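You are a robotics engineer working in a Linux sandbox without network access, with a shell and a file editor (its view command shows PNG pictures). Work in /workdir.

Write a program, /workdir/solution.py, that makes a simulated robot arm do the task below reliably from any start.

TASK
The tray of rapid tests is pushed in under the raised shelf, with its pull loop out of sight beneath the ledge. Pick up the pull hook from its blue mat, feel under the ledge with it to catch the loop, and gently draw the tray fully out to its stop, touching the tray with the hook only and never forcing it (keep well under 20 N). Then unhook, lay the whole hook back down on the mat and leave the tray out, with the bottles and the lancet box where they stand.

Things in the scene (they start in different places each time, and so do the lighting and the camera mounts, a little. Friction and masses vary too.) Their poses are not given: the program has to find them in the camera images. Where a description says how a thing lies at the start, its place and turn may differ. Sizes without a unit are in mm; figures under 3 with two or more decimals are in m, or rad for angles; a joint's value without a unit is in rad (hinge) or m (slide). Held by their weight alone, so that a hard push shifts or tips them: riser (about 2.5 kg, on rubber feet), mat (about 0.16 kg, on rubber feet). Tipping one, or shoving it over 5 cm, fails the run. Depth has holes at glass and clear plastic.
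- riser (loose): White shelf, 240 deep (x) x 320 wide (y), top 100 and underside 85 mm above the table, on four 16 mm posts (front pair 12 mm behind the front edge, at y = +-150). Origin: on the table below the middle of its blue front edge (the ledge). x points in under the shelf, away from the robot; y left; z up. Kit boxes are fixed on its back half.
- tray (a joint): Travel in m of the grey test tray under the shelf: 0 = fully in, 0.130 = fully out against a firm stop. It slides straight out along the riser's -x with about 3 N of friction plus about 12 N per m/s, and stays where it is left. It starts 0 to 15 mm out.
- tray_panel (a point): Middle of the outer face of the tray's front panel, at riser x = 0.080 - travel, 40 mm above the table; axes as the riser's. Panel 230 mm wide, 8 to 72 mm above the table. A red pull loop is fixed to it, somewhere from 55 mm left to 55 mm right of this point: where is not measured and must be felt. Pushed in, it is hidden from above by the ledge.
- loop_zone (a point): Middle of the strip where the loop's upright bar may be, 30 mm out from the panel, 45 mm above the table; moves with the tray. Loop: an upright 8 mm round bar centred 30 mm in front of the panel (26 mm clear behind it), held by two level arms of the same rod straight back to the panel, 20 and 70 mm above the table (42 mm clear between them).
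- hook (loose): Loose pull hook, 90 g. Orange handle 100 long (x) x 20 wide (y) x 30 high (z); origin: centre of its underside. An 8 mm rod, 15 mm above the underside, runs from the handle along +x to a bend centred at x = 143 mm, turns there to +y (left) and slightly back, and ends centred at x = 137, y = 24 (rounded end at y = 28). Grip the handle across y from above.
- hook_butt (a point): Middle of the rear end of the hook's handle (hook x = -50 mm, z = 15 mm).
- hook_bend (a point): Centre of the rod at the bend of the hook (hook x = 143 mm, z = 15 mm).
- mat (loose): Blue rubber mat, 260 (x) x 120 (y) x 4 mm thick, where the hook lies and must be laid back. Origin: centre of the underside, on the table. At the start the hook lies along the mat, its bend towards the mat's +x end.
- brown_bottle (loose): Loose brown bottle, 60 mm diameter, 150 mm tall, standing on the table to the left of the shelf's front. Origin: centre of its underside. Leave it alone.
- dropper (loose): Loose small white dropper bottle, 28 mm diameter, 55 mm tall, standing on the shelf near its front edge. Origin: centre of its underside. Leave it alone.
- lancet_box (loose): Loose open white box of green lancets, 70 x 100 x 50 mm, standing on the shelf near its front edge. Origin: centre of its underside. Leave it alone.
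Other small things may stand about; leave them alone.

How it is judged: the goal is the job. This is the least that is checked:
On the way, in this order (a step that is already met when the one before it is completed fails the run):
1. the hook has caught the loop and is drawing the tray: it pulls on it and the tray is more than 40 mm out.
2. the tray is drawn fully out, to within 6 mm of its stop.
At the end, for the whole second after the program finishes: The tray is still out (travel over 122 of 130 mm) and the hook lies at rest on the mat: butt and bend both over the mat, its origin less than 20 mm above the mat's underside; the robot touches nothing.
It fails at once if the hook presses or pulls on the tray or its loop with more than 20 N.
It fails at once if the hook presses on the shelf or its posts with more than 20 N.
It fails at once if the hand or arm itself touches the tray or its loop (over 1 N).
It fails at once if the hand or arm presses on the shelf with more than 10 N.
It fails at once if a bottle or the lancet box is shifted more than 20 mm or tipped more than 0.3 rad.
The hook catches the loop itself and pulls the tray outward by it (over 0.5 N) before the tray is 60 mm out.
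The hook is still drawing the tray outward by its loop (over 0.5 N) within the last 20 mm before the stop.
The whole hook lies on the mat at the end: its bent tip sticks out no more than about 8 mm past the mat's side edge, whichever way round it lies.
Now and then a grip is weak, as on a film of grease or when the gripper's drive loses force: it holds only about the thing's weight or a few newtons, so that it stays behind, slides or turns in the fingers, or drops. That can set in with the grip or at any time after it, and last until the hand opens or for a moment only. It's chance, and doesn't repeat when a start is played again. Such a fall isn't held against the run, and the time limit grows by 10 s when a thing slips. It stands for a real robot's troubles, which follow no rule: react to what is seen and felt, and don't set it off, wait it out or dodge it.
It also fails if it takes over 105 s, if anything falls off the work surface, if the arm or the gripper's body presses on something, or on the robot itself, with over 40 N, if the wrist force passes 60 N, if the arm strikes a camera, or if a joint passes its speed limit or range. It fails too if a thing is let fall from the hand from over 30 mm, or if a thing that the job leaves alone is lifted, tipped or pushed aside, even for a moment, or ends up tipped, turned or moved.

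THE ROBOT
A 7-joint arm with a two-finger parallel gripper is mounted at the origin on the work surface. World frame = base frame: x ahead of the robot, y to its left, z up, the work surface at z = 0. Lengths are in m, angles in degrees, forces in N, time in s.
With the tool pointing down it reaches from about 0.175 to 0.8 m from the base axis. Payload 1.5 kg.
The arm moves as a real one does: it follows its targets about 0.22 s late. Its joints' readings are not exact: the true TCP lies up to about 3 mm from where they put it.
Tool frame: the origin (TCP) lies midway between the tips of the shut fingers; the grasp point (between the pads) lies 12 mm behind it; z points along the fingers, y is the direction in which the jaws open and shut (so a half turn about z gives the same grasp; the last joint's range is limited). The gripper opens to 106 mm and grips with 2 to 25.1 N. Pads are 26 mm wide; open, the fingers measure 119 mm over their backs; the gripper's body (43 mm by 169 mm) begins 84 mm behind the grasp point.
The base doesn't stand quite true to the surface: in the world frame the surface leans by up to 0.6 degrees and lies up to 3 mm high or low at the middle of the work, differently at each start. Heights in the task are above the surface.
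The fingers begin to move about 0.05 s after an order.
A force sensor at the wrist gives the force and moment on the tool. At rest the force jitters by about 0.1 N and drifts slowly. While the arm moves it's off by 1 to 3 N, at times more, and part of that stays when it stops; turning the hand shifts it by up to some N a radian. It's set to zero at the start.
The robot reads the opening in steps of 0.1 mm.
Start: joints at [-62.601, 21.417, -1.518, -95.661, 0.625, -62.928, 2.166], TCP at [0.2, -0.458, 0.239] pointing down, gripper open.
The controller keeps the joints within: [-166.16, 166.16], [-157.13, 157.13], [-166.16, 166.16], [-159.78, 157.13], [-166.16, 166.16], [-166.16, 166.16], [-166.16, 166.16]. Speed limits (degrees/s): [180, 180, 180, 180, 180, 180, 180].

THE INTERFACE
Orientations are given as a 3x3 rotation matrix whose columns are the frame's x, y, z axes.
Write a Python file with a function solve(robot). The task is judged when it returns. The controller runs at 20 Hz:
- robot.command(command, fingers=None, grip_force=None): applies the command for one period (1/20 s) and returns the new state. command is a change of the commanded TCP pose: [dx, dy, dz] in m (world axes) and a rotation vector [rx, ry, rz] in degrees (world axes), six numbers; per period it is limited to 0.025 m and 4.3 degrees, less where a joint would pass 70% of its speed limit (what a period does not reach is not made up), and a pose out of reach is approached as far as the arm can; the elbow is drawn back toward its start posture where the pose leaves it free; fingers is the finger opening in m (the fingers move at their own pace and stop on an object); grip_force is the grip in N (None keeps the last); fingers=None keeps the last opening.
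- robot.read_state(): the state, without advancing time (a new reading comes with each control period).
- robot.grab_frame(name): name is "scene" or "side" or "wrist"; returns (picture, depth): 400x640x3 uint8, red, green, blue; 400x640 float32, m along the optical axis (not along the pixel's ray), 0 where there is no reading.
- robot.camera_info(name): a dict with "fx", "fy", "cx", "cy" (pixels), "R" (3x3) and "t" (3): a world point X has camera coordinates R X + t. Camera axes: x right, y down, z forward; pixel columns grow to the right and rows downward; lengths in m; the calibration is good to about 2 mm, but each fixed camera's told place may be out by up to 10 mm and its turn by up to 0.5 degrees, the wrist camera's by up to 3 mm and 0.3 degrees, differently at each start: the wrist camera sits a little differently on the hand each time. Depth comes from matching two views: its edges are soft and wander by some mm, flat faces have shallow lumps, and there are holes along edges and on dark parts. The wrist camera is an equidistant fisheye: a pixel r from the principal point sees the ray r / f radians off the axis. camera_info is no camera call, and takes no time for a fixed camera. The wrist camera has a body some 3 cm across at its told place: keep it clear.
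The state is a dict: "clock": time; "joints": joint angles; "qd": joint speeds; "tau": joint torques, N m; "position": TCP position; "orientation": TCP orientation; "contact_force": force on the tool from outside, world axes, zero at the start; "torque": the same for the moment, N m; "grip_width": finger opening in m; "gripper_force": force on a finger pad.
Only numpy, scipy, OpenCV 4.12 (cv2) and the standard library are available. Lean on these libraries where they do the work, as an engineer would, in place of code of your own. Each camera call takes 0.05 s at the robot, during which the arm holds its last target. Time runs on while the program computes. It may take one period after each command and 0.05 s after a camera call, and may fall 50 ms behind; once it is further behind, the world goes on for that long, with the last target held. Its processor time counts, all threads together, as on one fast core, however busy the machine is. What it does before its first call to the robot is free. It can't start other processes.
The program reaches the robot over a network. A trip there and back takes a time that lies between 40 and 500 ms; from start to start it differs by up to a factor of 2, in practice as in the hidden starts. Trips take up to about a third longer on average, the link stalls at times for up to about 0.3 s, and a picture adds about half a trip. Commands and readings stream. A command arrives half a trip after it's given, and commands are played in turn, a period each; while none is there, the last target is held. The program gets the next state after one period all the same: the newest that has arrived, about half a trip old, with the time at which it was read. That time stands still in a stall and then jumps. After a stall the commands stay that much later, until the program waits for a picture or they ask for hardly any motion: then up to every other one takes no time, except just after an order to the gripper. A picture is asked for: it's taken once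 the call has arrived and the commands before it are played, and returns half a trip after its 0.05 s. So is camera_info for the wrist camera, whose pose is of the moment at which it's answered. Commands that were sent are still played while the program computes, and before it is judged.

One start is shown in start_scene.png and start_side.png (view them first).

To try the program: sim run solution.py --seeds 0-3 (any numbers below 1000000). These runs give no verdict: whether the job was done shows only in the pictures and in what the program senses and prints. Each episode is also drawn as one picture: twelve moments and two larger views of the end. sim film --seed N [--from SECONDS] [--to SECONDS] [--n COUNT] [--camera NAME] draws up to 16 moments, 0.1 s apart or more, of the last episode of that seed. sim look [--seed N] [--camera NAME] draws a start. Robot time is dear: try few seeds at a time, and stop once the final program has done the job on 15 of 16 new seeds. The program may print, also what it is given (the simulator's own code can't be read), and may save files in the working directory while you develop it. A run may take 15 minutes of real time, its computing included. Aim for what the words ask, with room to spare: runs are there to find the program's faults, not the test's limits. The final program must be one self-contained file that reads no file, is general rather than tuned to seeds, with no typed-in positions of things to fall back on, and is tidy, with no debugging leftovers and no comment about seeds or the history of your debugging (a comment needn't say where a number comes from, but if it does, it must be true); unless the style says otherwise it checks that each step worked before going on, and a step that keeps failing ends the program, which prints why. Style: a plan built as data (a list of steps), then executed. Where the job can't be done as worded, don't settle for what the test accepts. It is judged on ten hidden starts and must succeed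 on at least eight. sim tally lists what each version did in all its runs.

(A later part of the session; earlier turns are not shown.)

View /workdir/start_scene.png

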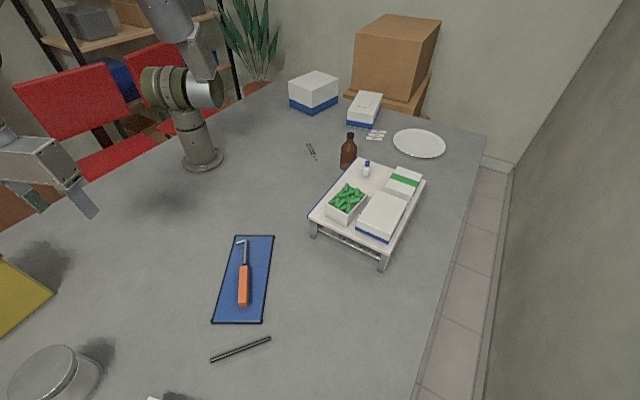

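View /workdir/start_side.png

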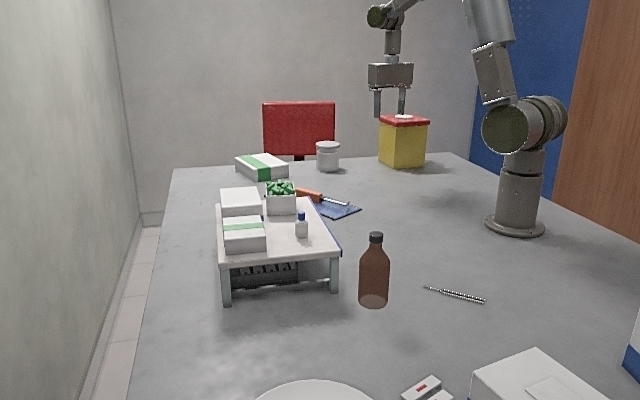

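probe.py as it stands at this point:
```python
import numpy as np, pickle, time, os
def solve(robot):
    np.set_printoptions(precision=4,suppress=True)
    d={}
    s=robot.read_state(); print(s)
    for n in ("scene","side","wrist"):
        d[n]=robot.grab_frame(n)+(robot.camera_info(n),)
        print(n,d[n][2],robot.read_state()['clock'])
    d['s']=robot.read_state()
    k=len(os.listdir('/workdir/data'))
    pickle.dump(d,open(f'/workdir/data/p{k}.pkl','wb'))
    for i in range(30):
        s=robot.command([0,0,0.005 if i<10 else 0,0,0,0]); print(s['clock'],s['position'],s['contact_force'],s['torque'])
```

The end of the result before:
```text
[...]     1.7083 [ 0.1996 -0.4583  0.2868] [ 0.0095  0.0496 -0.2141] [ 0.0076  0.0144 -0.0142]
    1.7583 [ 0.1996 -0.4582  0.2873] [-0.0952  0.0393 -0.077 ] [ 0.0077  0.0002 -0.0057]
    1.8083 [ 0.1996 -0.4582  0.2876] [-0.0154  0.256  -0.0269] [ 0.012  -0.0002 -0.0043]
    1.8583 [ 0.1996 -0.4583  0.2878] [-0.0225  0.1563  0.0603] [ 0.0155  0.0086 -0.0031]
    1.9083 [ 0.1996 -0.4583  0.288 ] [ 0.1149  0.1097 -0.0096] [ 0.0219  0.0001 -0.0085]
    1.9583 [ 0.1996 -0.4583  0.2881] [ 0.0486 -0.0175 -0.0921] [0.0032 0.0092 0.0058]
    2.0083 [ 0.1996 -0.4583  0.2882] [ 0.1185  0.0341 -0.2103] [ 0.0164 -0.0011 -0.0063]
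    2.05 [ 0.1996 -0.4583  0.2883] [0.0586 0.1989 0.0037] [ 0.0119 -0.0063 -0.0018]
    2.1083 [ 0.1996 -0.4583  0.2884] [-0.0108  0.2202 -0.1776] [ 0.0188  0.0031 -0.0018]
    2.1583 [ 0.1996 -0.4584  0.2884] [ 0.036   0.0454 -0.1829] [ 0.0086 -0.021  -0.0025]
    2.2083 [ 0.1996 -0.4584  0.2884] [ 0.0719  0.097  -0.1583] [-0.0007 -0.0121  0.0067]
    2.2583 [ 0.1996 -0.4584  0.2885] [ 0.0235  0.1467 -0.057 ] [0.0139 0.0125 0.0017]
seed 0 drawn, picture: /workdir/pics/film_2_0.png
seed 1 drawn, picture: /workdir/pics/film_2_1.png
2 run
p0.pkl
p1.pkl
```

```bash
cd /workdir; cat > v1.py <<'E'
import numpy as np, pickle, cv2
def cloud(dep,c,fish=False):
    v,u=np.mgrid[:400,:640]
    x=(u-c['cx'])/c['fx'];y=(v-c['cy'])/c['fy']
    if fish:
        r=np.hypot(x,y)+1e-9; k=np.tan(r)/r; x=x*k;y=y*k
    P=np.dstack([x*dep,y*dep,dep])
    return (P-c['t'])@c['R']
if __name__=="__main__":
  rows=[]
  for k in (0,1):
    d=pickle.load(open(f'data/p{k}.pkl','rb'))
    row=[]
    for n in ('scene','side','wrist'):
        im,dep,c=d[n]; P=cloud(dep,c,n=='wrist')
        z=cv2.applyColorMap(np.clip((P[...,2]+.02)/.18*255,0,255).astype(np.uint8),cv2.COLORMAP_TURBO); z[dep==0]=0
        row.append(z)
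        print(n,-c['R'].T@c['t'])
    s=d['s'];c=d['wrist'][2]
    print(s['orientation'].T@(-c['R'].T@c['t']-s['position']),(c['R']@s['orientation']).round(3))
    rows.append(np.hstack(row))
    im,dep,c=d['scene'];P=cloud(dep,c)
    top=np.zeros((600,500,3),np.uint8)
    i=((P[...,1]*-1+.6)*500).astype(int);j=(P[...,0]*500).astype(int);ok=(dep>0)&(i>=0)&(i<600)&(j>=0)&(j<500)&(P[...,2]>-.05)
    top[i[ok],j[ok]]=im[ok][:,::-1]
    cv2.imwrite(f'pics/top{k}.png',cv2.dilate(top,np.ones((2,2))))
  cv2.imwrite('pics/z.png',np.vstack(rows))
  cv2.imwrite('pics/top.png',np.hstack([cv2.imread(f'pics/top{k}.png') for k in (0,1)]))
E
python3 v1.py; python3 -c "import matplotlib; print(matplotlib.__version__)"
```

View /workdir/pics/z.png

View /workdir/pics/top.png

```text
scene [ 0.84287979 -0.5342334   0.64434163]
side [0.79231332 0.993272   0.50290926]
wrist [ 0.20512194 -0.52924033  0.38395405]
[ 0.06874958  0.02391014 -0.15230251] [[-0.001  1.     0.   ]
 [-0.967 -0.001 -0.256]
 [-0.256 -0.001  0.967]]
scene [ 0.83313939 -0.51818207  0.68889999]
side [0.78854342 0.97632002 0.49910932]
wrist [ 0.20526598 -0.52917165  0.38388189]
[ 0.06874929  0.0239123  -0.15230312] [[-0.001  1.     0.   ]
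 [-0.967 -0.001 -0.256]
 [-0.256 -0.001  0.967]]
Traceback (most recent call last):
  File "<string>", line 1, in <module>
    import matplotlib; print(matplotlib.__version__)
    ^^^^^^^^^^^^^^^^^
ModuleNotFoundError: No module named 'matplotlib'
```

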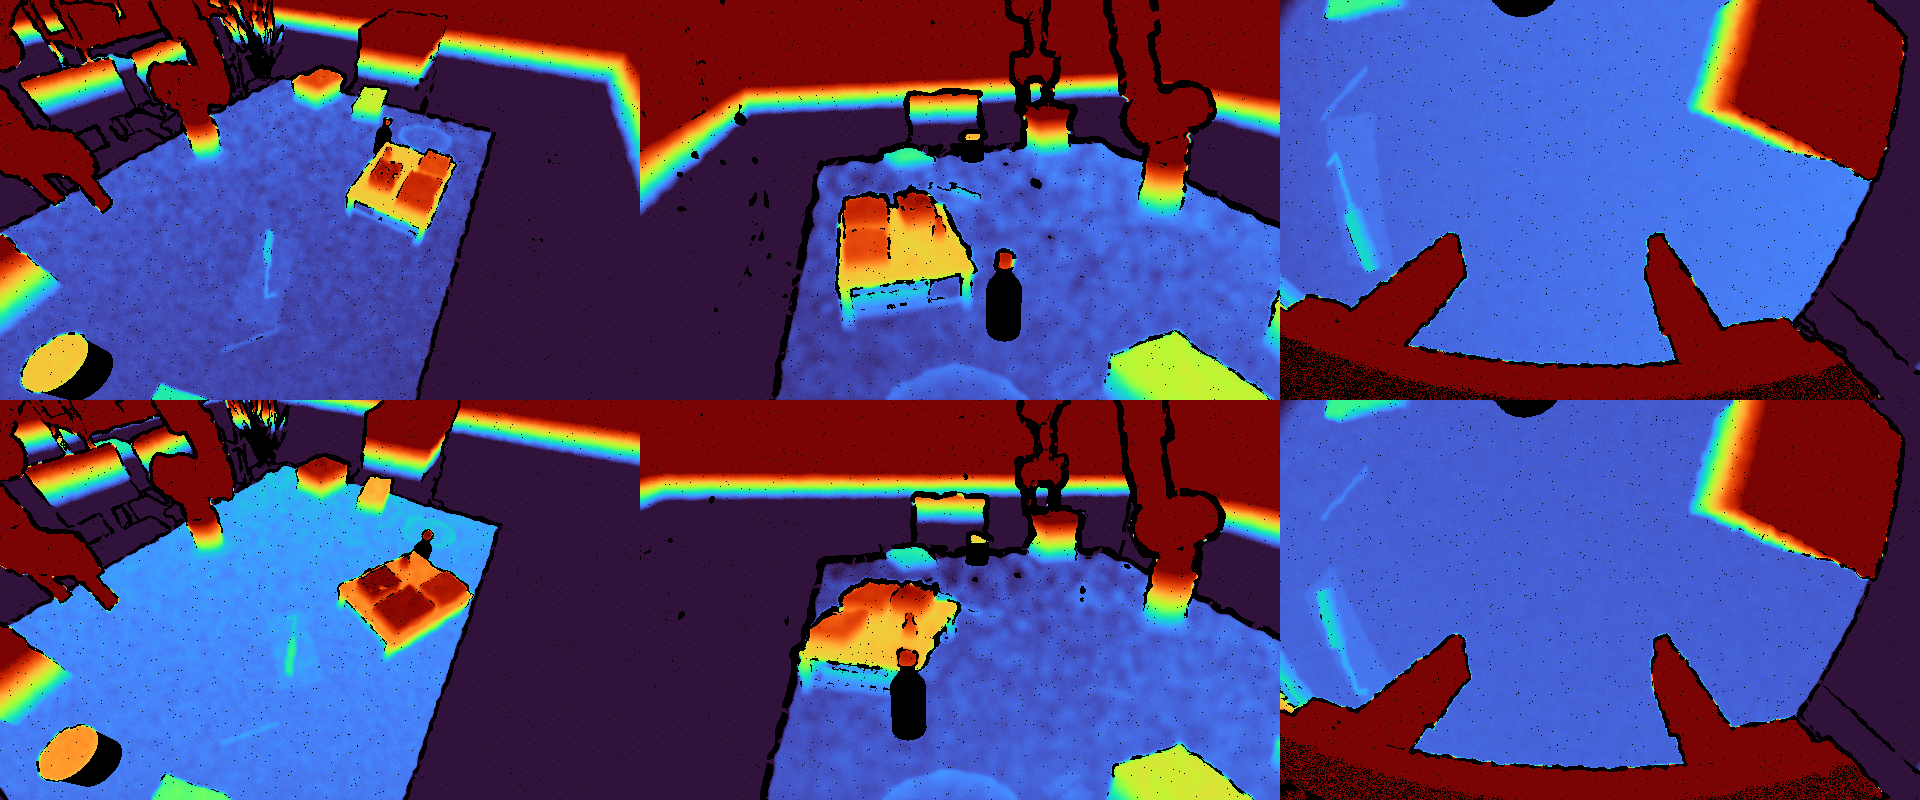

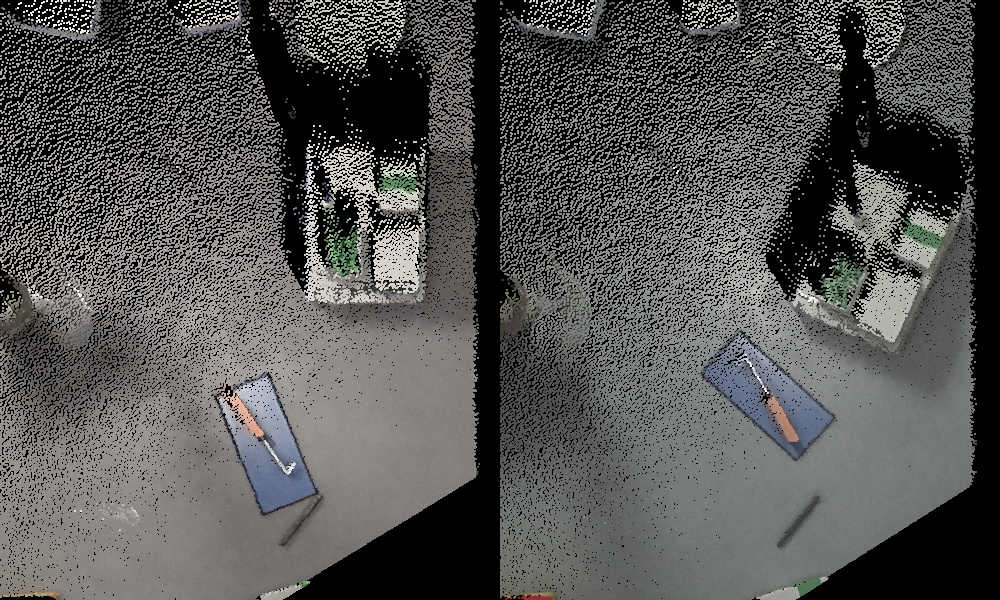

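```bash
cd /workdir; cat > probe.py <<'E'
import numpy as np, pickle, time, os, cv2
from scipy.spatial.transform import Rotation as Rot
from scipy import ndimage
def cloud(dep,c,fish=False):
    v,u=np.mgrid[:400,:640]
    x=(u-c['cx'])/c['fx'];y=(v-c['cy'])/c['fy']
    if fish:
        r=np.hypot(x,y)+1e-9; k=np.tan(r)/r; x=x*k;y=y*k
    return (np.dstack([x*dep,y*dep,dep])-c['t'])@c['R']
def coarse(im,dep,c):
    P=cloud(dep,c); ok=(dep>0)&(np.hypot(P[...,0],P[...,1])<1.0)&(P[...,0]>.15)
    Q=P[ok&(abs(P[...,2])<.05)][::7]; A=np.c_[Q[:,:2],np.ones(len(Q))]; w=np.array([0,0,np.median(Q[:,2])])
    for t in (.02,.01,.006):
        m=abs(A@w-Q[:,2])<t; w=np.linalg.lstsq(A[m],Q[m,2],rcond=None)[0]
    h=P[...,2]-P[...,:2]@w[:2]-w[2]
    hsv=cv2.cvtColor(im,cv2.COLOR_RGB2HSV)
    o=ok&(hsv[...,0]<16)&(hsv[...,0]>3)&(hsv[...,1]>100)&(h>0)&(h<.05)
    l,n=ndimage.label(o); o=l==np.bincount(l.ravel())[1:].argmax()+1
    hk=P[o].mean(0)
    s=ok&(h>.085)&(h<.17); l,n=ndimage.label(s); best=None
    for i in np.nonzero(np.bincount(l.ravel())[1:]>500)[0]+1:
        r=cv2.minAreaRect(P[l==i][:,:2].astype(np.float32)); e=abs(min(r[1])-.24)+abs(max(r[1])-.32)
        if best is None or e<best[0]: best=(e,r)
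    r=best[1]; a=np.radians(r[2]+(0 if r[1][0]<r[1][1] else 90)); d=np.array([np.cos(a),np.sin(a)])
    if d@r[0]<0:d=-d
    return hk,np.array(r[0])-.12*d,np.arctan2(d[1],d[0]),best
def tool(yaw,tilt=0):
    return Rot.from_euler('ZYX',[yaw,-np.radians(tilt),np.pi])
def solve(robot):
    np.set_printoptions(precision=4,suppress=True,linewidth=200)
    D={'log':[],'pics':[]}
    im,dep=robot.grab_frame('scene');c=robot.camera_info('scene');D['scene']=(im,dep,c)
    hk,le,yaw,b=coarse(im,dep,c);print(hk,le,np.degrees(yaw),b)
    s=robot.read_state()
    st={'p':s['position'].copy(),'R':Rot.from_matrix(s['orientation'])}
    def step(p,R,**k):
        s=robot.command(np.r_[p-st['p'],np.degrees((R*st['R'].inv()).as_rotvec())],**k);st['p']=p;st['R']=R
        D['log'].append((p,R.as_matrix(),s));return s
    def move(p,R,v=.3,wait=16):
        p=np.array(p,float);p0=st['p'];R0=st['R'];rv=(R*R0.inv()).as_rotvec()
        n=int(20*max(1.57*np.linalg.norm(p-p0)/v,1.57*np.degrees(np.linalg.norm(rv))/75,.5))
        for i in range(1,n+1):
            a=.5-.5*np.cos(np.pi*i/n);s=step(p0+a*(p-p0),Rot.from_rotvec(a*rv)*R0)
        for i in range(wait): s=step(p,R)
        print(round(s['clock'],2),p,(s['position']-p)*1000,np.degrees((Rot.from_matrix(s['orientation'])*R.inv()).as_rotvec()),s['joints'].round(1),s['contact_force'],s['torque'])
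    def pic():
        im,dep=robot.grab_frame('wrist');D['pics'].append((im,dep,robot.camera_info('wrist'),robot.read_state()))
    d=np.array([np.cos(yaw),np.sin(yaw)]);az=np.arctan2(hk[1],hk[0])
    move([*(hk[:2]-.05*np.array([np.cos(az),np.sin(az)])),.2],tool(az,15));pic()
    move([*(le-.12*d),.22],tool(yaw,15));pic()
    move([*(le-.12*d),.10],tool(yaw,15));pic()
    move([*(le-.10*d),.04],tool(yaw,15));pic()
    move([*(le-.2*d),.2],tool(yaw,15))
    move([*hk[:2],.15],tool(az+np.radians(130),15));pic()
    move([*hk[:2],.15],tool(az+np.radians(160),15))
    move([*hk[:2],.15],tool(az+np.radians(185),15))
    pickle.dump(D,open(f'/workdir/data/q{int(le[1]*1000)}.pkl','wb'))
E
sim run probe.py --seeds 0; ls data
```

```bash
cd /workdir; for s in $(seq 4 15); do sim look --seed $s; done >looks.txt; python3 -c "
import cv2,numpy as np
f=[l.split()[-1] for l in open('looks.txt')]
I=[cv2.imread(x)[60:360,140:540] for x in f]
cv2.imwrite('pics/m.png',np.vstack([np.hstack(I[i:i+4]) for i in (0,4,8)]))"
```

View /workdir/pics/m.png

```text
seed 0: ran (20.21 s)
  peaks (forces smoothed over 0.04 s; joint_speed as a share of its limit): {'wrist_N': 0.93, 'joint_speed': 0.7}
  printed:
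    [ 0.5745 -0.2544  0.0462] [0.6406 0.1407] -25.313621520996108 (0.02183354139328003, ((0.7490642070770264, 0.08942124247550964), (0.3296513855457306, 0.25218215584754944), 64.6863784790039))
    3.03 [ 0.5288 -0.2342  0.2   ] [ 0.562  -4.0946  5.9951] [-0.4062 -0.7265 -0.05  ] [ -25.9   22.1    5.9 -102.3   -4.9  -40.     6.5] [-0.4497 -0.1512 -0.3423] [0.0734 0.1632 0.017 ]
    6.42 [0.5321 0.192  0.22  ] [ 0.6455 -4.1836  5.9737] [-0.4265 -0.7097 -0.0649] [ 30.2  23.8  -2.  -98.3 -15.8 -49.6  63.2] [-0.5117 -0.0448 -0.4783] [ 0.0739  0.1537 -0.011 ]
    8.22 [0.5321 0.192  0.1   ] [ 0.4733 -3.9947  6.1437] [-0.4186 -0.7123 -0.0333] [  33.9   34.5   -7.2 -104.6  -16.1  -32.7   66.5] [-0.4912  0.0271 -0.025 ] [0.0642 0.1637 0.0112]
    9.92 [0.5502 0.1835 0.04  ] [ 0.8212 -3.9917  6.2755] [-0.3992 -0.738  -0.0536] [  33.5   42.1   -9.4 -103.5  -14.4  -25.7   64.8] [-0.5206 -0.1114 -0.2487] [0.0664 0.1658 0.0124]
    12.1 [0.4598 0.2262 0.2   ] [ 0.6979 -4.3943  5.6914] [-0.4383 -0.6955 -0.0868] [  46.2   23.2  -12.3 -104.8  -12.6  -45.4   68.9] [-0.3887 -0.1076 -0.463 ] [ 0.0722  0.1565 -0.0039]
    15.65 [ 0.5745 -0.2544  0.15  ] [-2.5031  9.4236  7.1837] [ 0.7085  0.1131 -3.669 ] [ -38.9   42.3   21.5  -73.2   -1.3  -75.4 -123.6] [-0.3619 -1.4482 -0.3581] [-0.1954 -0.0211  0.019 ]
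    17.44 [ 0.5745 -0.2544  0.15  ] [-2.4602  9.3285  7.1629] [ 0.5621  0.456  -3.7193] [ -35.4   45.4   22.   -67.8   -7.7  -83.  -148.2] [-0.1015 -1.4847 -0.4093] [-0.1445 -0.0978  0.036 ]
    18.74 [ 0.5745 -0.2544  0.15  ] [-2.3436  9.4009  7.1194] [ 0.3253  0.6535 -3.7512] [ -37.    45.7   30.6  -69.3  -18.4  -85.9 -165. ] [ 0.1608 -1.2534 -0.1644] [-0.0922 -0.1544  0.0229]
seed 0 drawn, picture: /workdir/pics/film_3_0.png
1 run
p0.pkl
p1.pkl
q140.pkl
```

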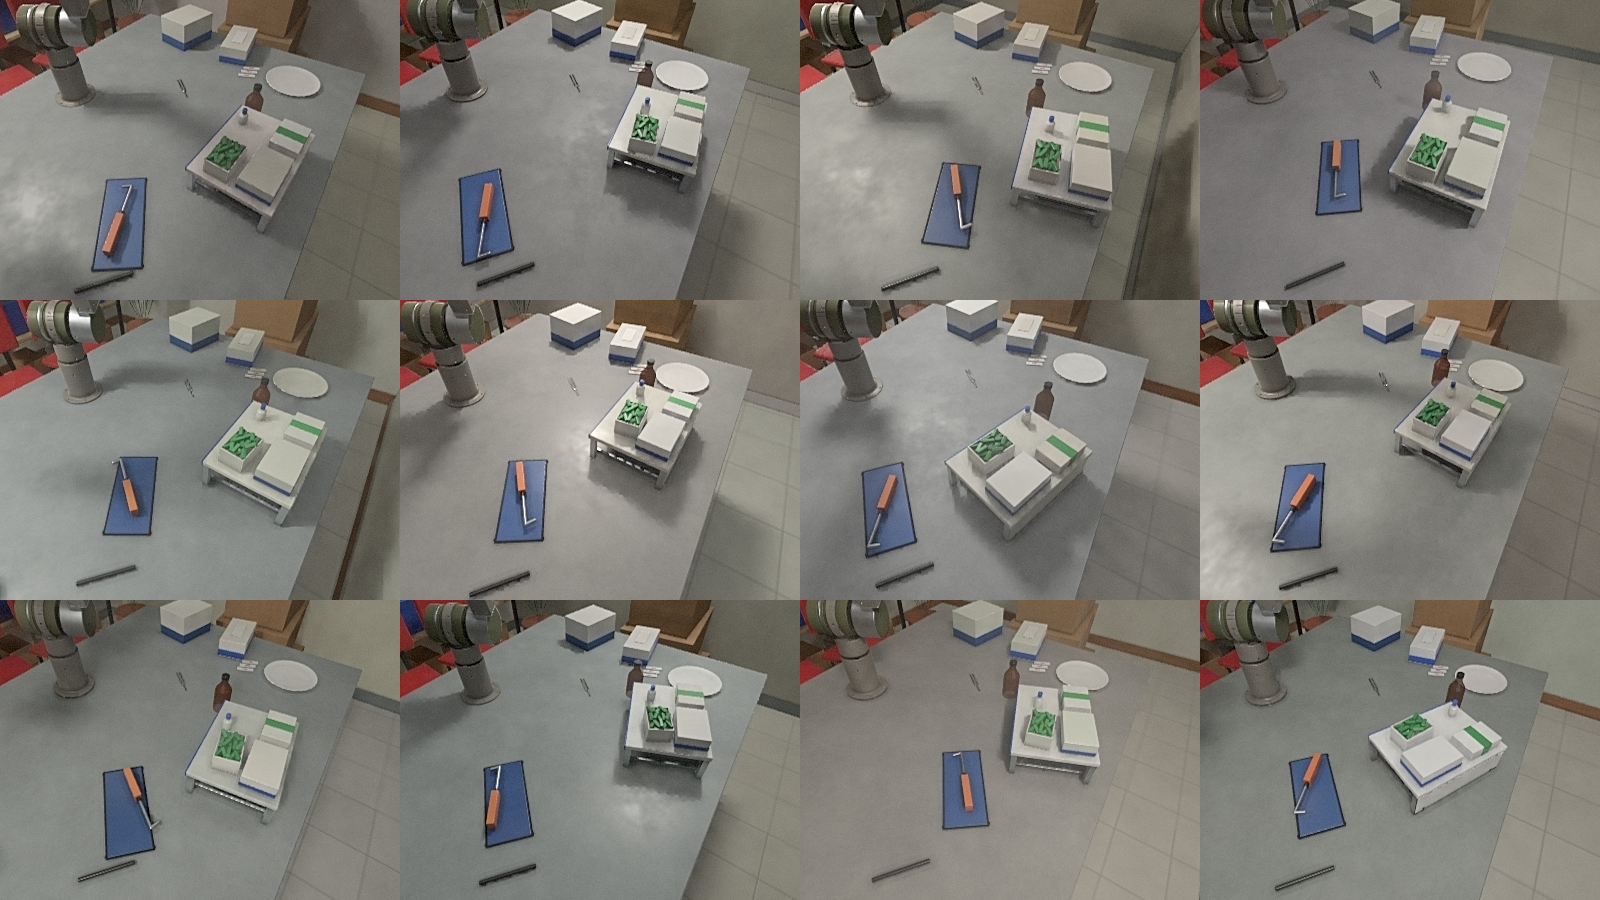

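```bash
cd /workdir; cat > v2.py <<'E'
import numpy as np,pickle,cv2
from v1 import cloud
D=pickle.load(open('data/q140.pkl','rb'))
rows=[]
for im,dep,c,s in D['pics'][:5]:
    P=cloud(dep,c,True)
    z=cv2.applyColorMap(np.clip((P[...,2]+.02)/.18*255,0,255).astype(np.uint8),cv2.COLORMAP_TURBO); z[dep==0]=0
    rows.append(np.hstack([im[...,::-1],z]))
cv2.imwrite('pics/w.png',np.vstack(rows))
E
python3 v2.py
```

View /workdir/pics/w.png

View /workdir/pics/film_3_0.png

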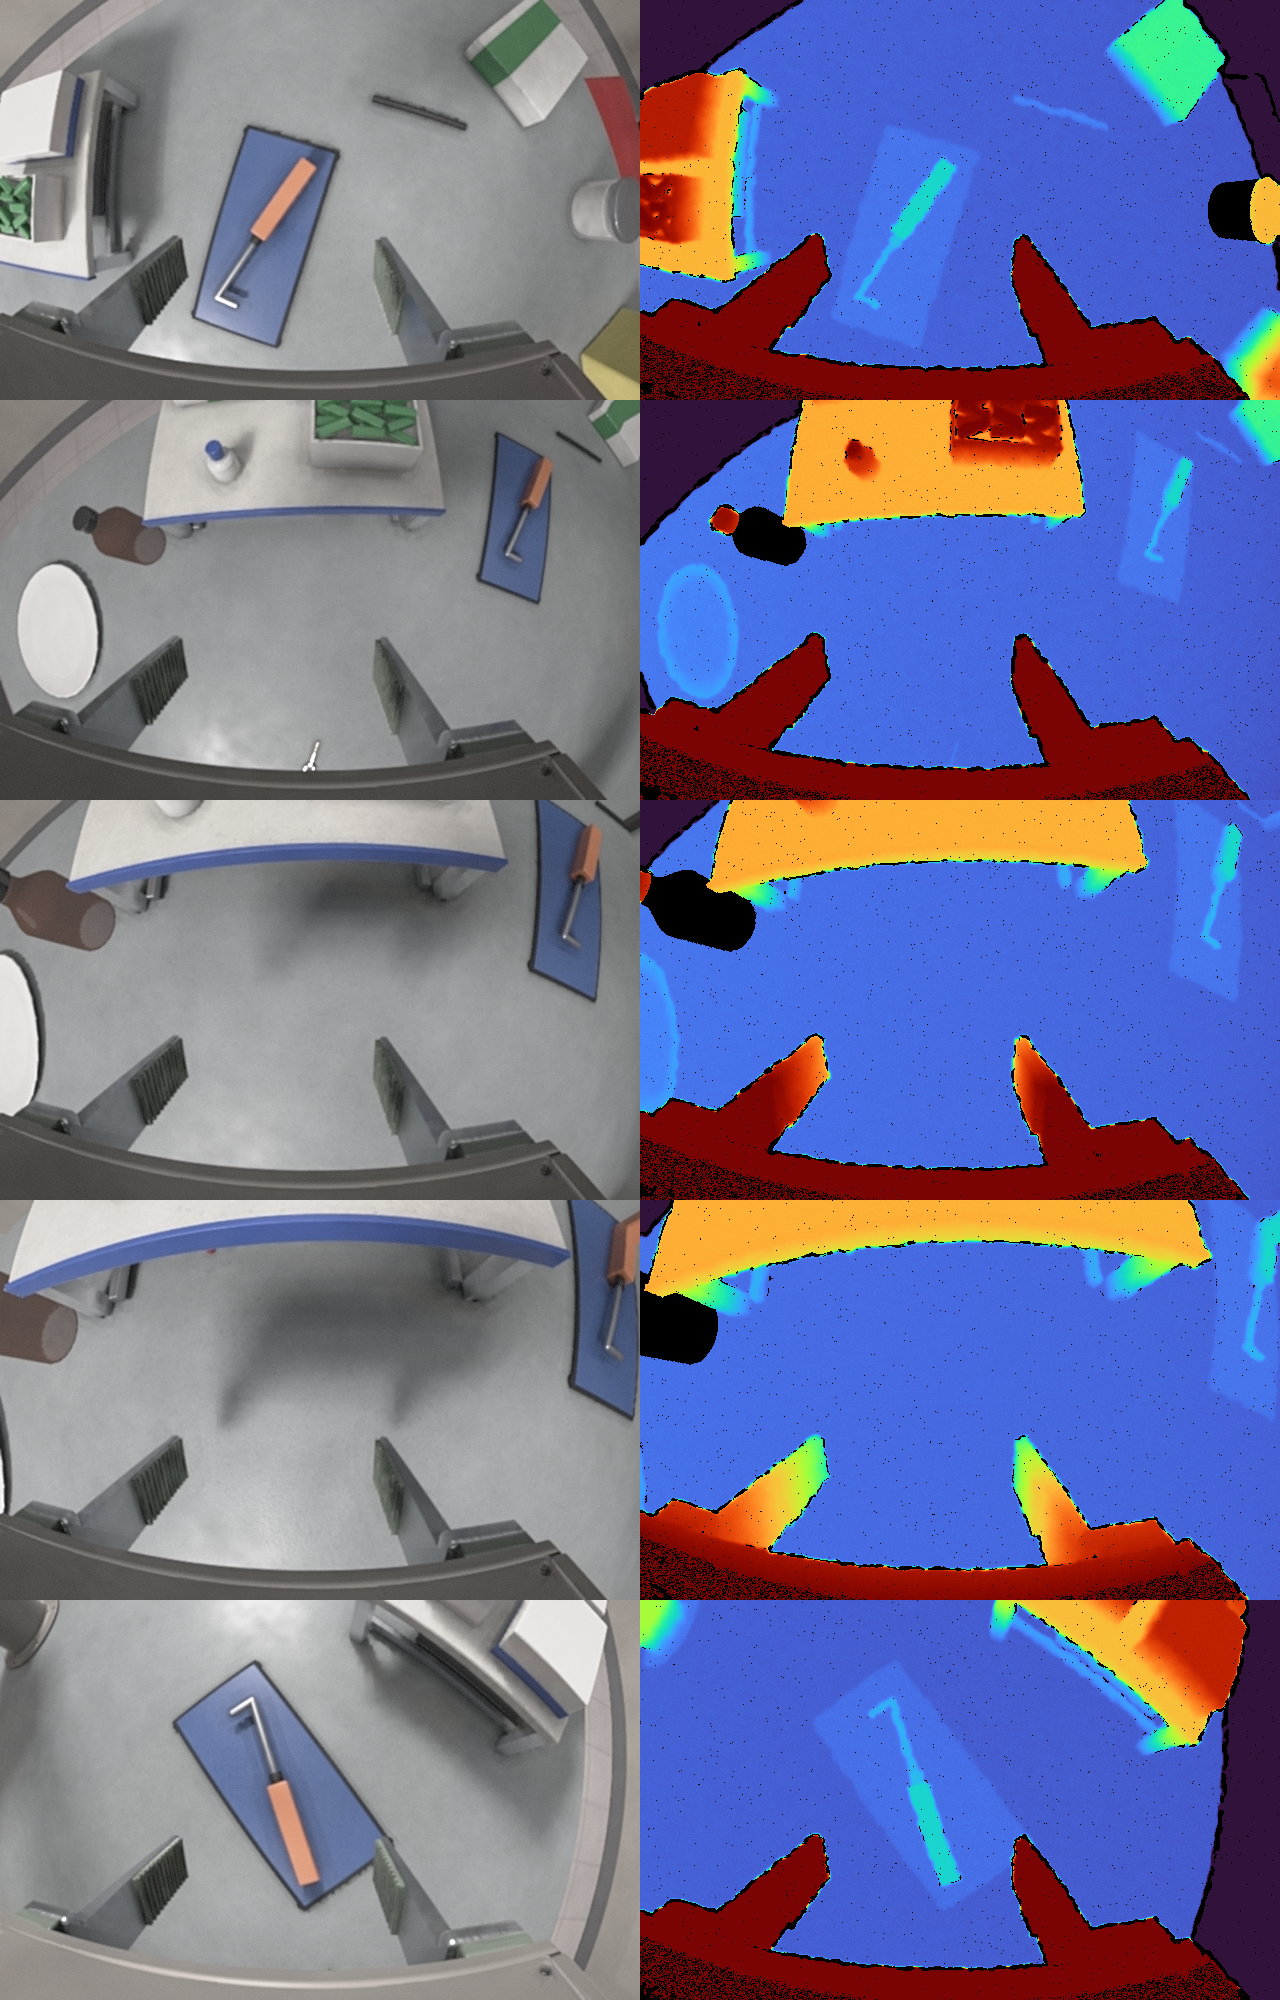

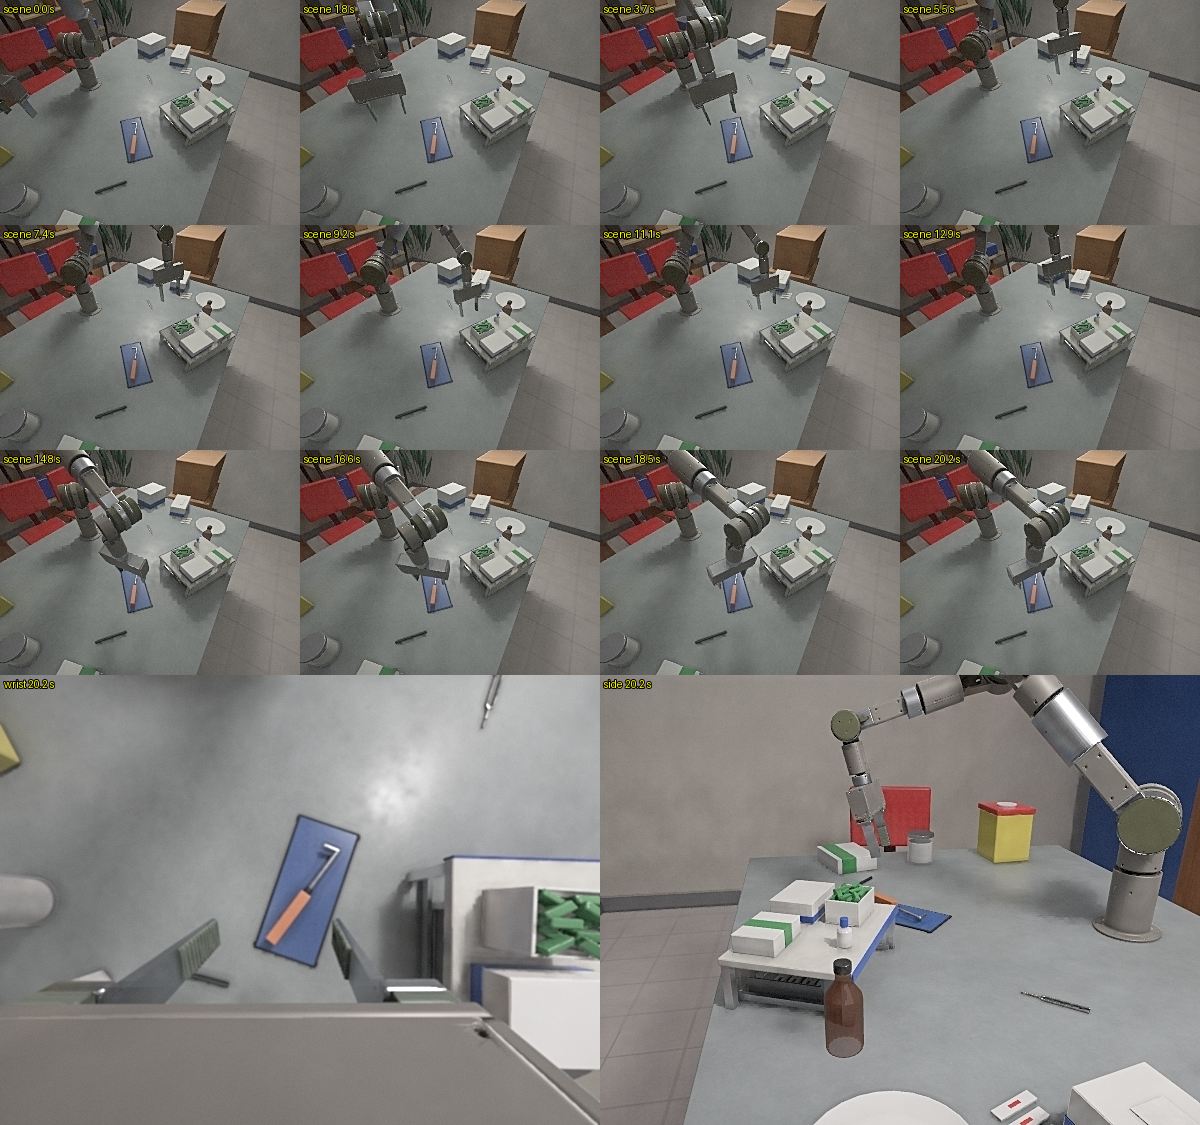

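```bash
cd /workdir; cat > probe3.py <<'E'
import pickle,zlib
def solve(robot):
    im,dep=robot.grab_frame('scene');c=robot.camera_info('scene')
    k=zlib.crc32(im.tobytes());print(k,robot.read_state()['clock'])
    pickle.dump((im,dep,c),open(f'/workdir/data/s{k}.pkl','wb'))
E
sim run probe3.py --seeds 4-15 | grep -v -e drawn -e peaks -e printed | paste - -
cat > v3.py <<'E'
import numpy as np,pickle,cv2
from v1 import cloud
np.set_printoptions(precision=4,suppress=True,linewidth=200)
D=pickle.load(open('data/q140.pkl','rb'))
out=[]
for k,(im,dep,c,s) in enumerate(D['pics'][:5]):
    P=cloud(dep,c,True);ok=dep>0
    Q=P[ok&(abs(P[...,2])<.02)][::7]; A=np.c_[Q[:,:2],np.ones(len(Q))]; w=np.array([0,0,np.median(Q[:,2])])
    for t in (.01,.004,.002):
        m=abs(A@w-Q[:,2])<t; w=np.linalg.lstsq(A[m],Q[m,2],rcond=None)[0]
    h=P[...,2]-P[...,:2]@w[:2]-w[2]
    print(k,w,np.std((A@w-Q[:,2])[m]),w@[.55,0,1])
    hsv=cv2.cvtColor(im,cv2.COLOR_RGB2HSV)
    o=ok&(hsv[...,0]<16)&(hsv[...,0]>3)&(hsv[...,1]>90)&(h>0)&(h<.05)
    print(' orange',np.percentile(hsv[o],[5,50,95],axis=0).ravel(),np.percentile(h[o],[5,50,75,95]),cv2.minAreaRect(P[o&(h>.02)][:,:2].astype(np.float32)*1000))
    b=ok&(hsv[...,0]>100)&(hsv[...,0]<125)&(hsv[...,1]>70)
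    m=b&(h<.008)
    print(' mat',np.percentile(hsv[m],[5,50,95],axis=0).ravel(),np.percentile(h[m],[5,50,95]))
    m=b&(h>.07)&(h<.11)
    if m.sum()>10:print(' ledge',np.percentile(hsv[m],[5,50,95],axis=0).ravel(),np.percentile(h[m],[5,50,95]),cv2.minAreaRect(P[m][:,:2].astype(np.float32)*1000))
    if k in(3,4):
        # scatter in local frame
        if k==3: o0=np.array([.6406,.1407]);a=np.radians(-25.3)
        else:
            o0=P[o][:,:2].mean(0);e=np.linalg.svd(P[o][:,:2]-o0,full_matrices=False)[2][0];e*=np.sign(e[1]);a=np.arctan2(e[1],e[0])
        x=(P[...,:2]-o0)@[np.cos(a),np.sin(a)];y=(P[...,:2]-o0)@[-np.sin(a),np.cos(a)]
        for (U,V,sel) in (((y,x,ok&(h>.006)&(h<.12)),(y,h,ok&(x>-.03)),(x,h,ok&(abs(y)<.1)&(h<.12))) if k==3 else ((x,y,ok&(h>.008)&(h<.05)),(x,h,ok&(abs(y)<.03)),(y,h,ok&(x>-.06)&(x<.16)))):
            I=np.full((400,1400,3),255,np.uint8);i=(330-V*2500-(0 if V is h else .05*2500)).astype(int);j=(700+U*3500).astype(int);g=sel&(i>=0)&(i<400)&(j>=0)&(j<1400);I[i[g],j[g]]=im[g][:,::-1]
            out.append(cv2.erode(I,np.ones((2,2))))
cv2.imwrite('pics/sc.png',np.vstack(out))
E
python3 v3.py
```

View /workdir/pics/sc.png

```text
seed 4: ran (1.67 s)	    505051873 0.2583
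seed 5: ran (1.65 s)	    1840692282 0.25
seed 6: ran (1.54 s)	    1305129191 0.1833
seed 7: ran (1.67 s)	    221045834 0.2583
seed 8: ran (1.58 s)	    2815480921 0.2083
seed 9: ran (1.58 s)	    1321738580 0.2083
seed 10: ran (1.53 s)	    4142649811 0.175
seed 11: ran (1.62 s)	    3359410655 0.2333
seed 12: ran (1.58 s)	    3513877509 0.2083
seed 13: ran (1.66 s)	    841691723 0.2583
seed 14: ran (1.65 s)	    2948653068 0.25
seed 15: ran (1.56 s)	    4181438989 0.1917
12 run	
0 [-0.0002  0.0044  0.0015] 0.0007566459443299064 0.0014582822490229008
 orange [  8.  94. 209.  10. 113. 221.  10. 116. 224.] [0.0319 0.0342 0.0347 0.0356] ((567.7000732421875, -238.05870056152344), (17.328824996948242, 102.4649887084961), 30.911611557006836)
 mat [111.  73. 115. 112.  91. 159. 112. 100. 171.] [0.0033 0.0046 0.006 ]
 ledge [114.   72.   72.  114.   85.   82.  115.   96.   94.2] [0.1054 0.1083 0.1097] ((683.38232421875, -36.034236907958984), (7.242101669311523, 224.02505493164062), 67.3336181640625)
1 [0.0033 0.0057 0.    ] 0.0007841967851690655 0.0018907185052698394
 orange [  5.  96.  88.   9. 112. 155.  10. 124. 165.] [0.0261 0.0335 0.0345 0.0355] ((573.7257690429688, -233.47254943847656), (26.005657196044922, 104.44290161132812), 25.542648315429688)
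 mat [111.  78.  80. 111. 100. 121. 112. 107. 140.] [0.0033 0.0047 0.0061]
 ledge [113.  74. 104. 114.  95. 130. 115. 104. 155.] [0.0834 0.0988 0.1018] ((641.4491577148438, 133.90142822265625), (330.5179443359375, 13.601493835449219), 67.5573959350586)
2 [ 0.004   0.0063 -0.0003] 0.0006966449592704118 0.0019155905603546383
 orange [  5.  95.  87.   9. 115. 160.  10. 127. 169.] [0.0231 0.0332 0.0343 0.0352] ((574.1744995117188, -238.6329345703125), (28.303430557250977, 111.59207153320312), 31.340782165527344)
 mat [111.  80.  81. 111. 106. 118. 112. 113. 140.] [0.0035 0.0046 0.0059]
 ledge [113.  84. 100. 113. 114. 141. 114. 125. 167.] [0.0836 0.0969 0.1018] ((645.0402221679688, 137.8846893310547), (326.1595764160156, 10.340343475341797), 66.09519958496094)
3 [ 0.0031  0.0051 -0.0001] 0.0006684291736423985 0.0016042996342434074
 orange [  6.  94.  89.   9. 115. 161.  10. 125. 180.] [0.0208 0.0331 0.0342 0.035 ] ((582.3076782226562, -255.0536651611328), (31.954381942749023, 152.44773864746094), 30.830177307128906)
 mat [111.  81.  85. 111. 108. 123. 113. 114. 141.] [0.0034 0.0045 0.0057]
 ledge [113.  90. 106. 113. 118. 156. 114. 132. 184.] [0.085  0.0965 0.1018] ((638.9789428710938, 123.09231567382812), (354.2336730957031, 19.56903076171875), 68.08116149902344)
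4 [-0.0021 -0.0011  0.0001] 0.0007218636147809116 -0.0010016930207530639
 orange [  8.  94. 208.  10. 109. 222.  10. 115. 226.] [0.0318 0.0344 0.0349 0.0356] ((570.4209594726562, -241.1006317138672), (18.540124893188477, 101.18502807617188), 31.312789916992188)
 mat [111.  75. 126. 112.  92. 161. 112.  99. 173.] [0.0035 0.0047 0.006 ]
 ledge [114.  73.  72. 114.  86.  81. 115.  99.  92.] [0.1064 0.1086 0.1098] ((750.484130859375, -67.32901763916016), (5.563760757446289, 91.33905792236328), 66.50292205810547)
```

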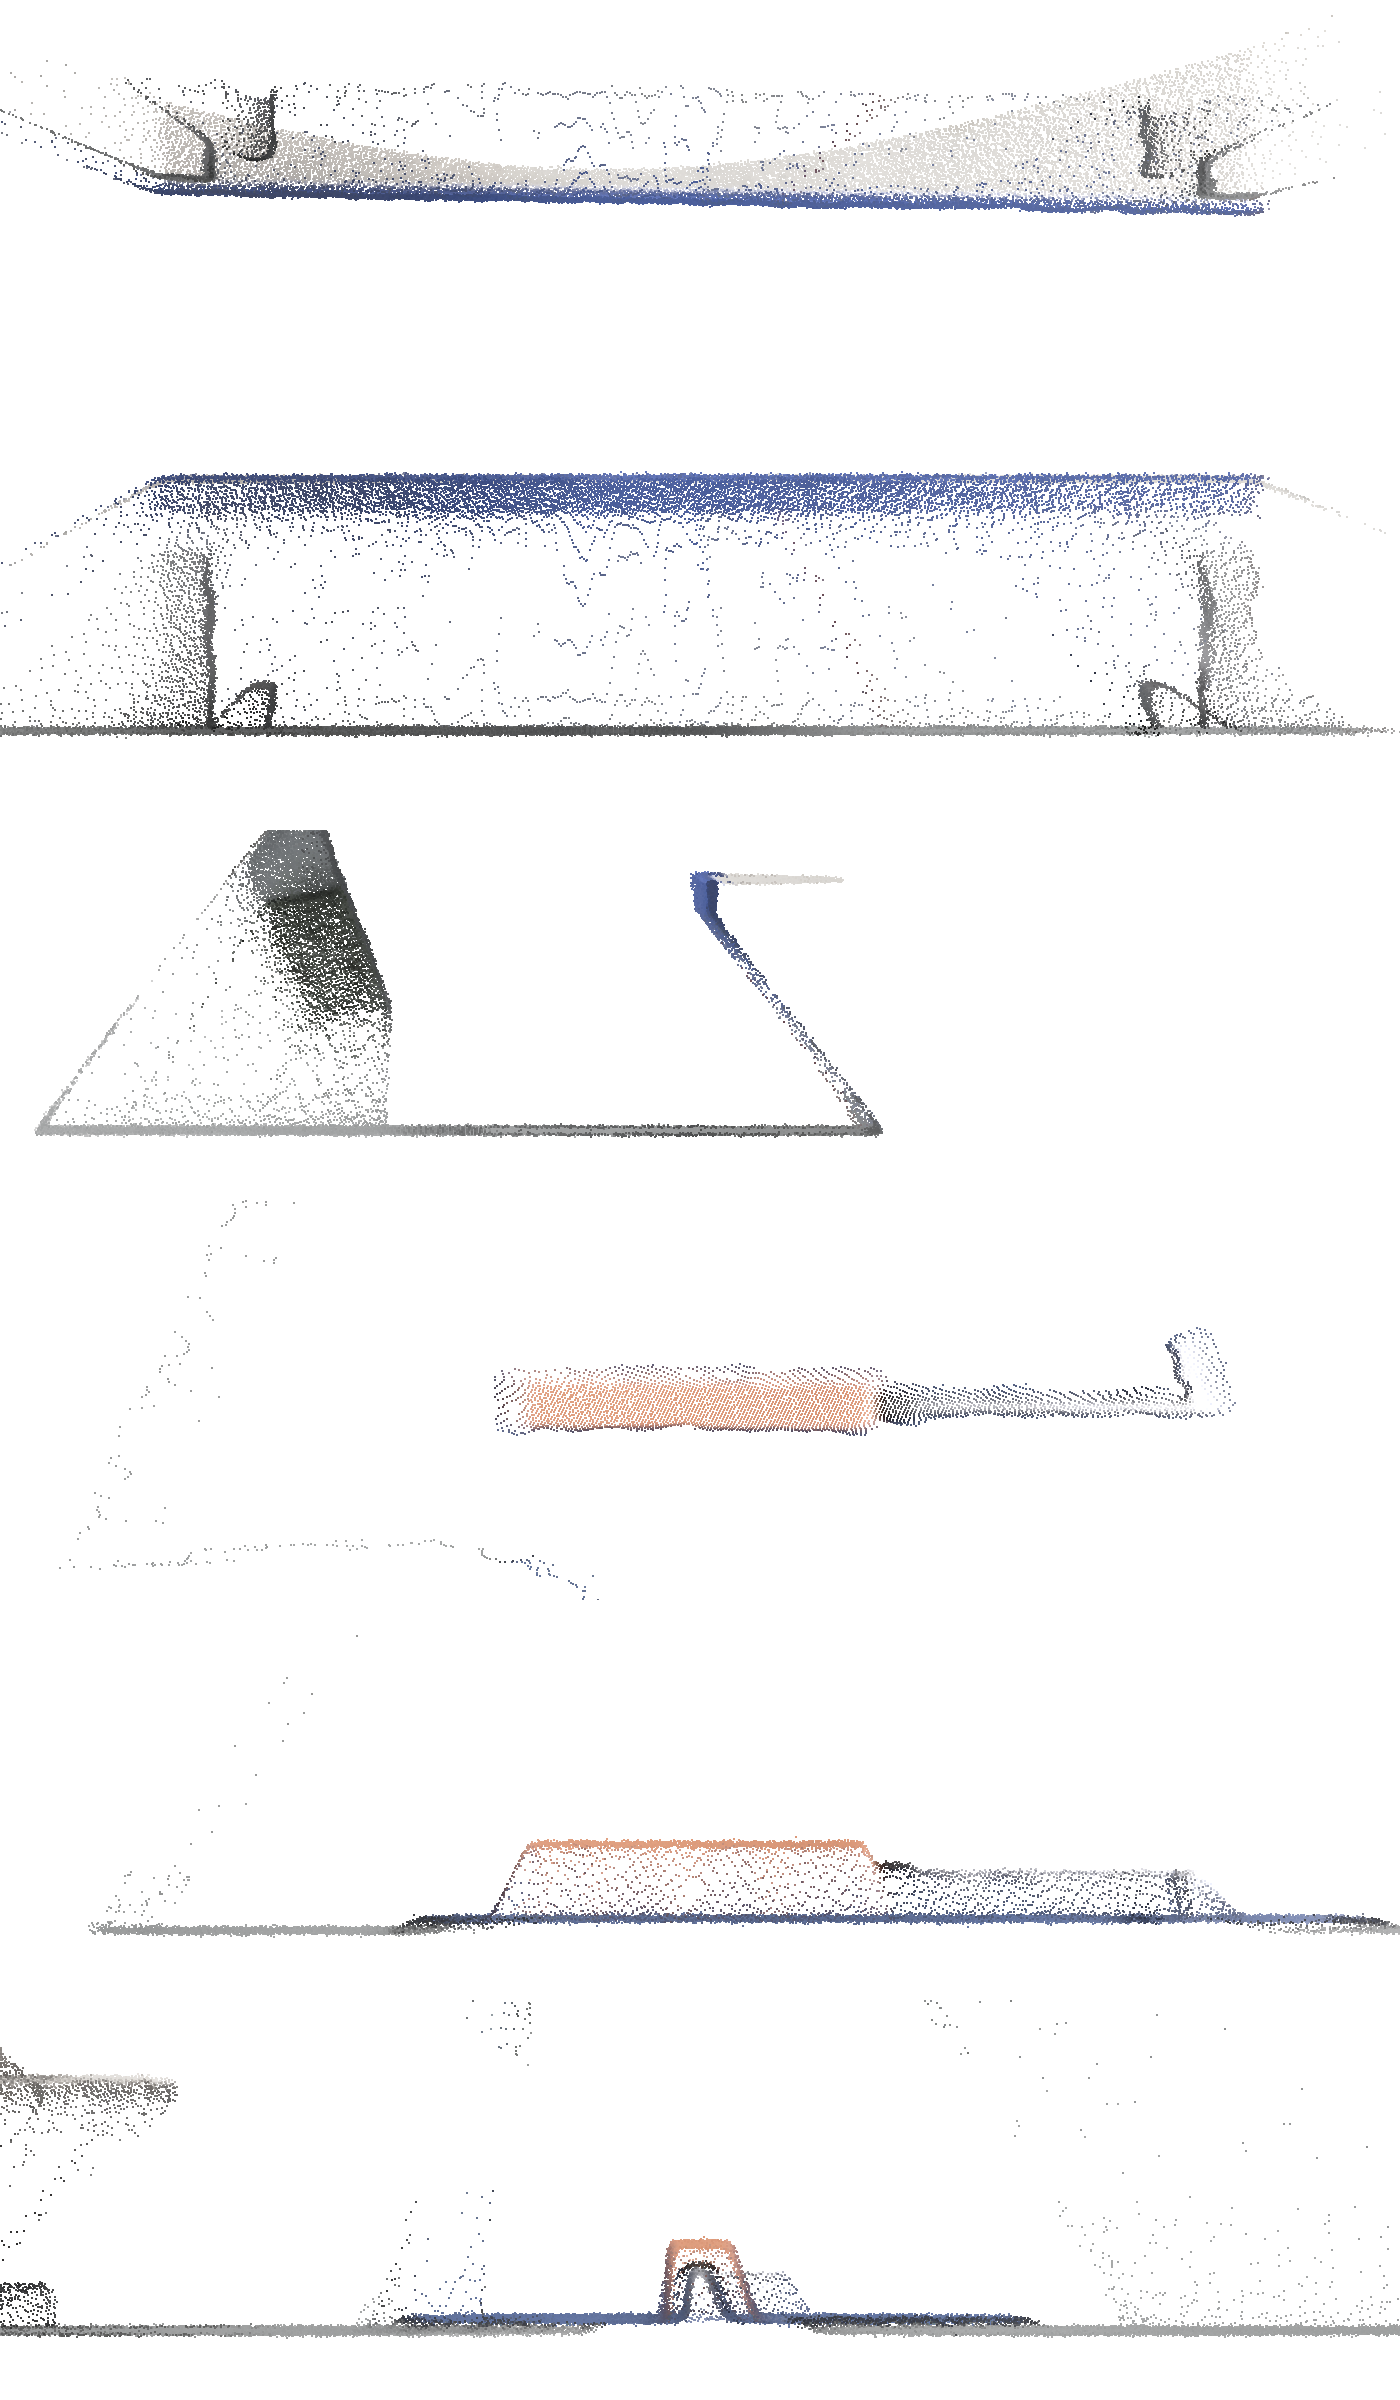

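```bash
cd /workdir; cat > v4.py <<'E'
import numpy as np,pickle,cv2,glob
from probe import *
np.set_printoptions(precision=3,suppress=True,linewidth=200)
L=[pickle.load(open(f,'rb')) for f in sorted(glob.glob('data/s*.pkl'))]+[pickle.load(open(f'data/p{k}.pkl','rb'))['scene'] for k in (0,1)]
for im,dep,c in L:
    hk,le,yaw,b=coarse(im,dep,c)
    P=cloud(dep,c);hsv=cv2.cvtColor(im,cv2.COLOR_RGB2HSV)
    m=(dep>0)&(hsv[...,0]>100)&(hsv[...,0]<125)&(hsv[...,1]>55)&(abs(P[...,2]-hk[2]+.03)<.02)&(np.linalg.norm(P-hk,axis=2)<.25)
    l,n=ndimage.label(cv2.morphologyEx(m.astype(np.uint8),cv2.MORPH_CLOSE,np.ones((7,7)))); m&=l==np.bincount(l.ravel())[1:].argmax()+1
    r=cv2.minAreaRect(P[m][:,:2].astype(np.float32));R=np.array([[np.cos(yaw),-np.sin(yaw)],[np.sin(yaw),np.cos(yaw)]])
    C=(cv2.boxPoints(r)-le)@R
    print('ledge',le,'r %.2f yaw %.0f az %.0f err %.3f'%(np.hypot(*le),np.degrees(yaw),np.degrees(np.arctan2(le[1],le[0])),b[0]),'handle',hk,'rel',(hk[:2]-le)@R,'mat',np.array(r[1]),'yaw %.0f'%(r[2]+(90 if r[1][0]<r[1][1] else 0)),'rel',(np.array(r[0])-le)@R,'top corner',C[C[:,1].argmax()],np.median(hsv[m],0))
E
python3 v4.py
```

```text
ledge [0.663 0.004] r 0.66 yaw 16 az 0 err 0.018 handle [ 0.551 -0.18   0.04 ] rel [-0.158 -0.146] mat [0.105 0.246] yaw 116 rel [-0.146 -0.189] top corner [-0.116 -0.059] [111.  66. 123.]
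ledge [0.573 0.149] r 0.59 yaw -1 az 15 err 0.023 handle [ 0.466 -0.207  0.033] rel [-0.099 -0.358] mat [0.117 0.253] yaw 124 rel [-0.069 -0.387] top corner [-0.094 -0.25 ] [110.  87. 144.]
ledge [0.621 0.129] r 0.63 yaw 9 az 12 err 0.057 handle [ 0.446 -0.34   0.029] rel [-0.242 -0.437] mat [0.119 0.263] yaw 140 rel [-0.251 -0.449] top corner [-0.294 -0.311] [110. 112. 125.]
ledge [ 0.624 -0.008] r 0.62 yaw 2 az -1 err 0.019 handle [ 0.449 -0.149  0.034] rel [-0.181 -0.134] mat [0.119 0.26 ] yaw 124 rel [-0.153 -0.168] top corner [-0.171 -0.026] [110.  93. 121.]
ledge [0.64  0.072] r 0.64 yaw 0 az 6 err 0.048 handle [ 0.526 -0.27   0.026] rel [-0.115 -0.341] mat [0.118 0.258] yaw 125 rel [-0.135 -0.312] top corner [-0.161 -0.173] [109.  99. 115.]
ledge [0.606 0.094] r 0.61 yaw 24 az 9 err 0.031 handle [ 0.616 -0.195  0.034] rel [-0.11  -0.267] mat [0.116 0.255] yaw 127 rel [-0.127 -0.229] top corner [-0.099 -0.091] [110.  96. 130.]
ledge [0.555 0.155] r 0.58 yaw -1 az 16 err 0.050 handle [ 0.441 -0.298  0.025] rel [-0.103 -0.456] mat [0.118 0.258] yaw 129 rel [-0.102 -0.474] top corner [-0.142 -0.338] [111.  92. 123.]
ledge [0.609 0.006] r 0.61 yaw 9 az 1 err 0.023 handle [ 0.511 -0.233  0.023] rel [-0.133 -0.222] mat [0.118 0.261] yaw 136 rel [-0.123 -0.28 ] top corner [-0.155 -0.14 ] [109. 110. 118.]
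ledge [ 0.591 -0.026] r 0.59 yaw -18 az -3 err 0.017 handle [ 0.439 -0.305  0.035] rel [-0.059 -0.311] mat [0.117 0.257] yaw 138 rel [-0.051 -0.326] top corner [-0.145 -0.22 ] [110.  78. 124.]
ledge [0.597 0.083] r 0.60 yaw -27 az 8 err 0.036 handle [ 0.427 -0.211  0.025] rel [-0.018 -0.339] mat [0.118 0.26 ] yaw 139 rel [ 0.033 -0.358] top corner [-0.079 -0.269] [110. 103. 130.]
ledge [0.611 0.039] r 0.61 yaw -2 az 4 err 0.024 handle [ 0.547 -0.348  0.041] rel [-0.052 -0.389] mat [0.117 0.257] yaw 127 rel [-0.077 -0.341] top corner [-0.112 -0.204] [110.  78. 134.]
ledge [0.601 0.138] r 0.62 yaw 23 az 13 err 0.022 handle [ 0.461 -0.351  0.032] rel [-0.322 -0.393] mat [0.118 0.26 ] yaw 139 rel [-0.314 -0.337] top corner [-0.318 -0.194] [110. 117. 115.]
ledge [0.607 0.16 ] r 0.63 yaw -0 az 15 err 0.020 handle [ 0.523 -0.272  0.022] rel [-0.081 -0.432] mat [0.12  0.153] yaw 112 rel [-0.053 -0.499] top corner [-0.027 -0.406] [111.  78. 139.]
ledge [0.641 0.141] r 0.66 yaw -25 az 12 err 0.022 handle [ 0.575 -0.254  0.046] rel [ 0.109 -0.385] mat [0.116 0.257] yaw 138 rel [ 0.045 -0.345] top corner [-0.061 -0.252] [110.  69. 137.]
```

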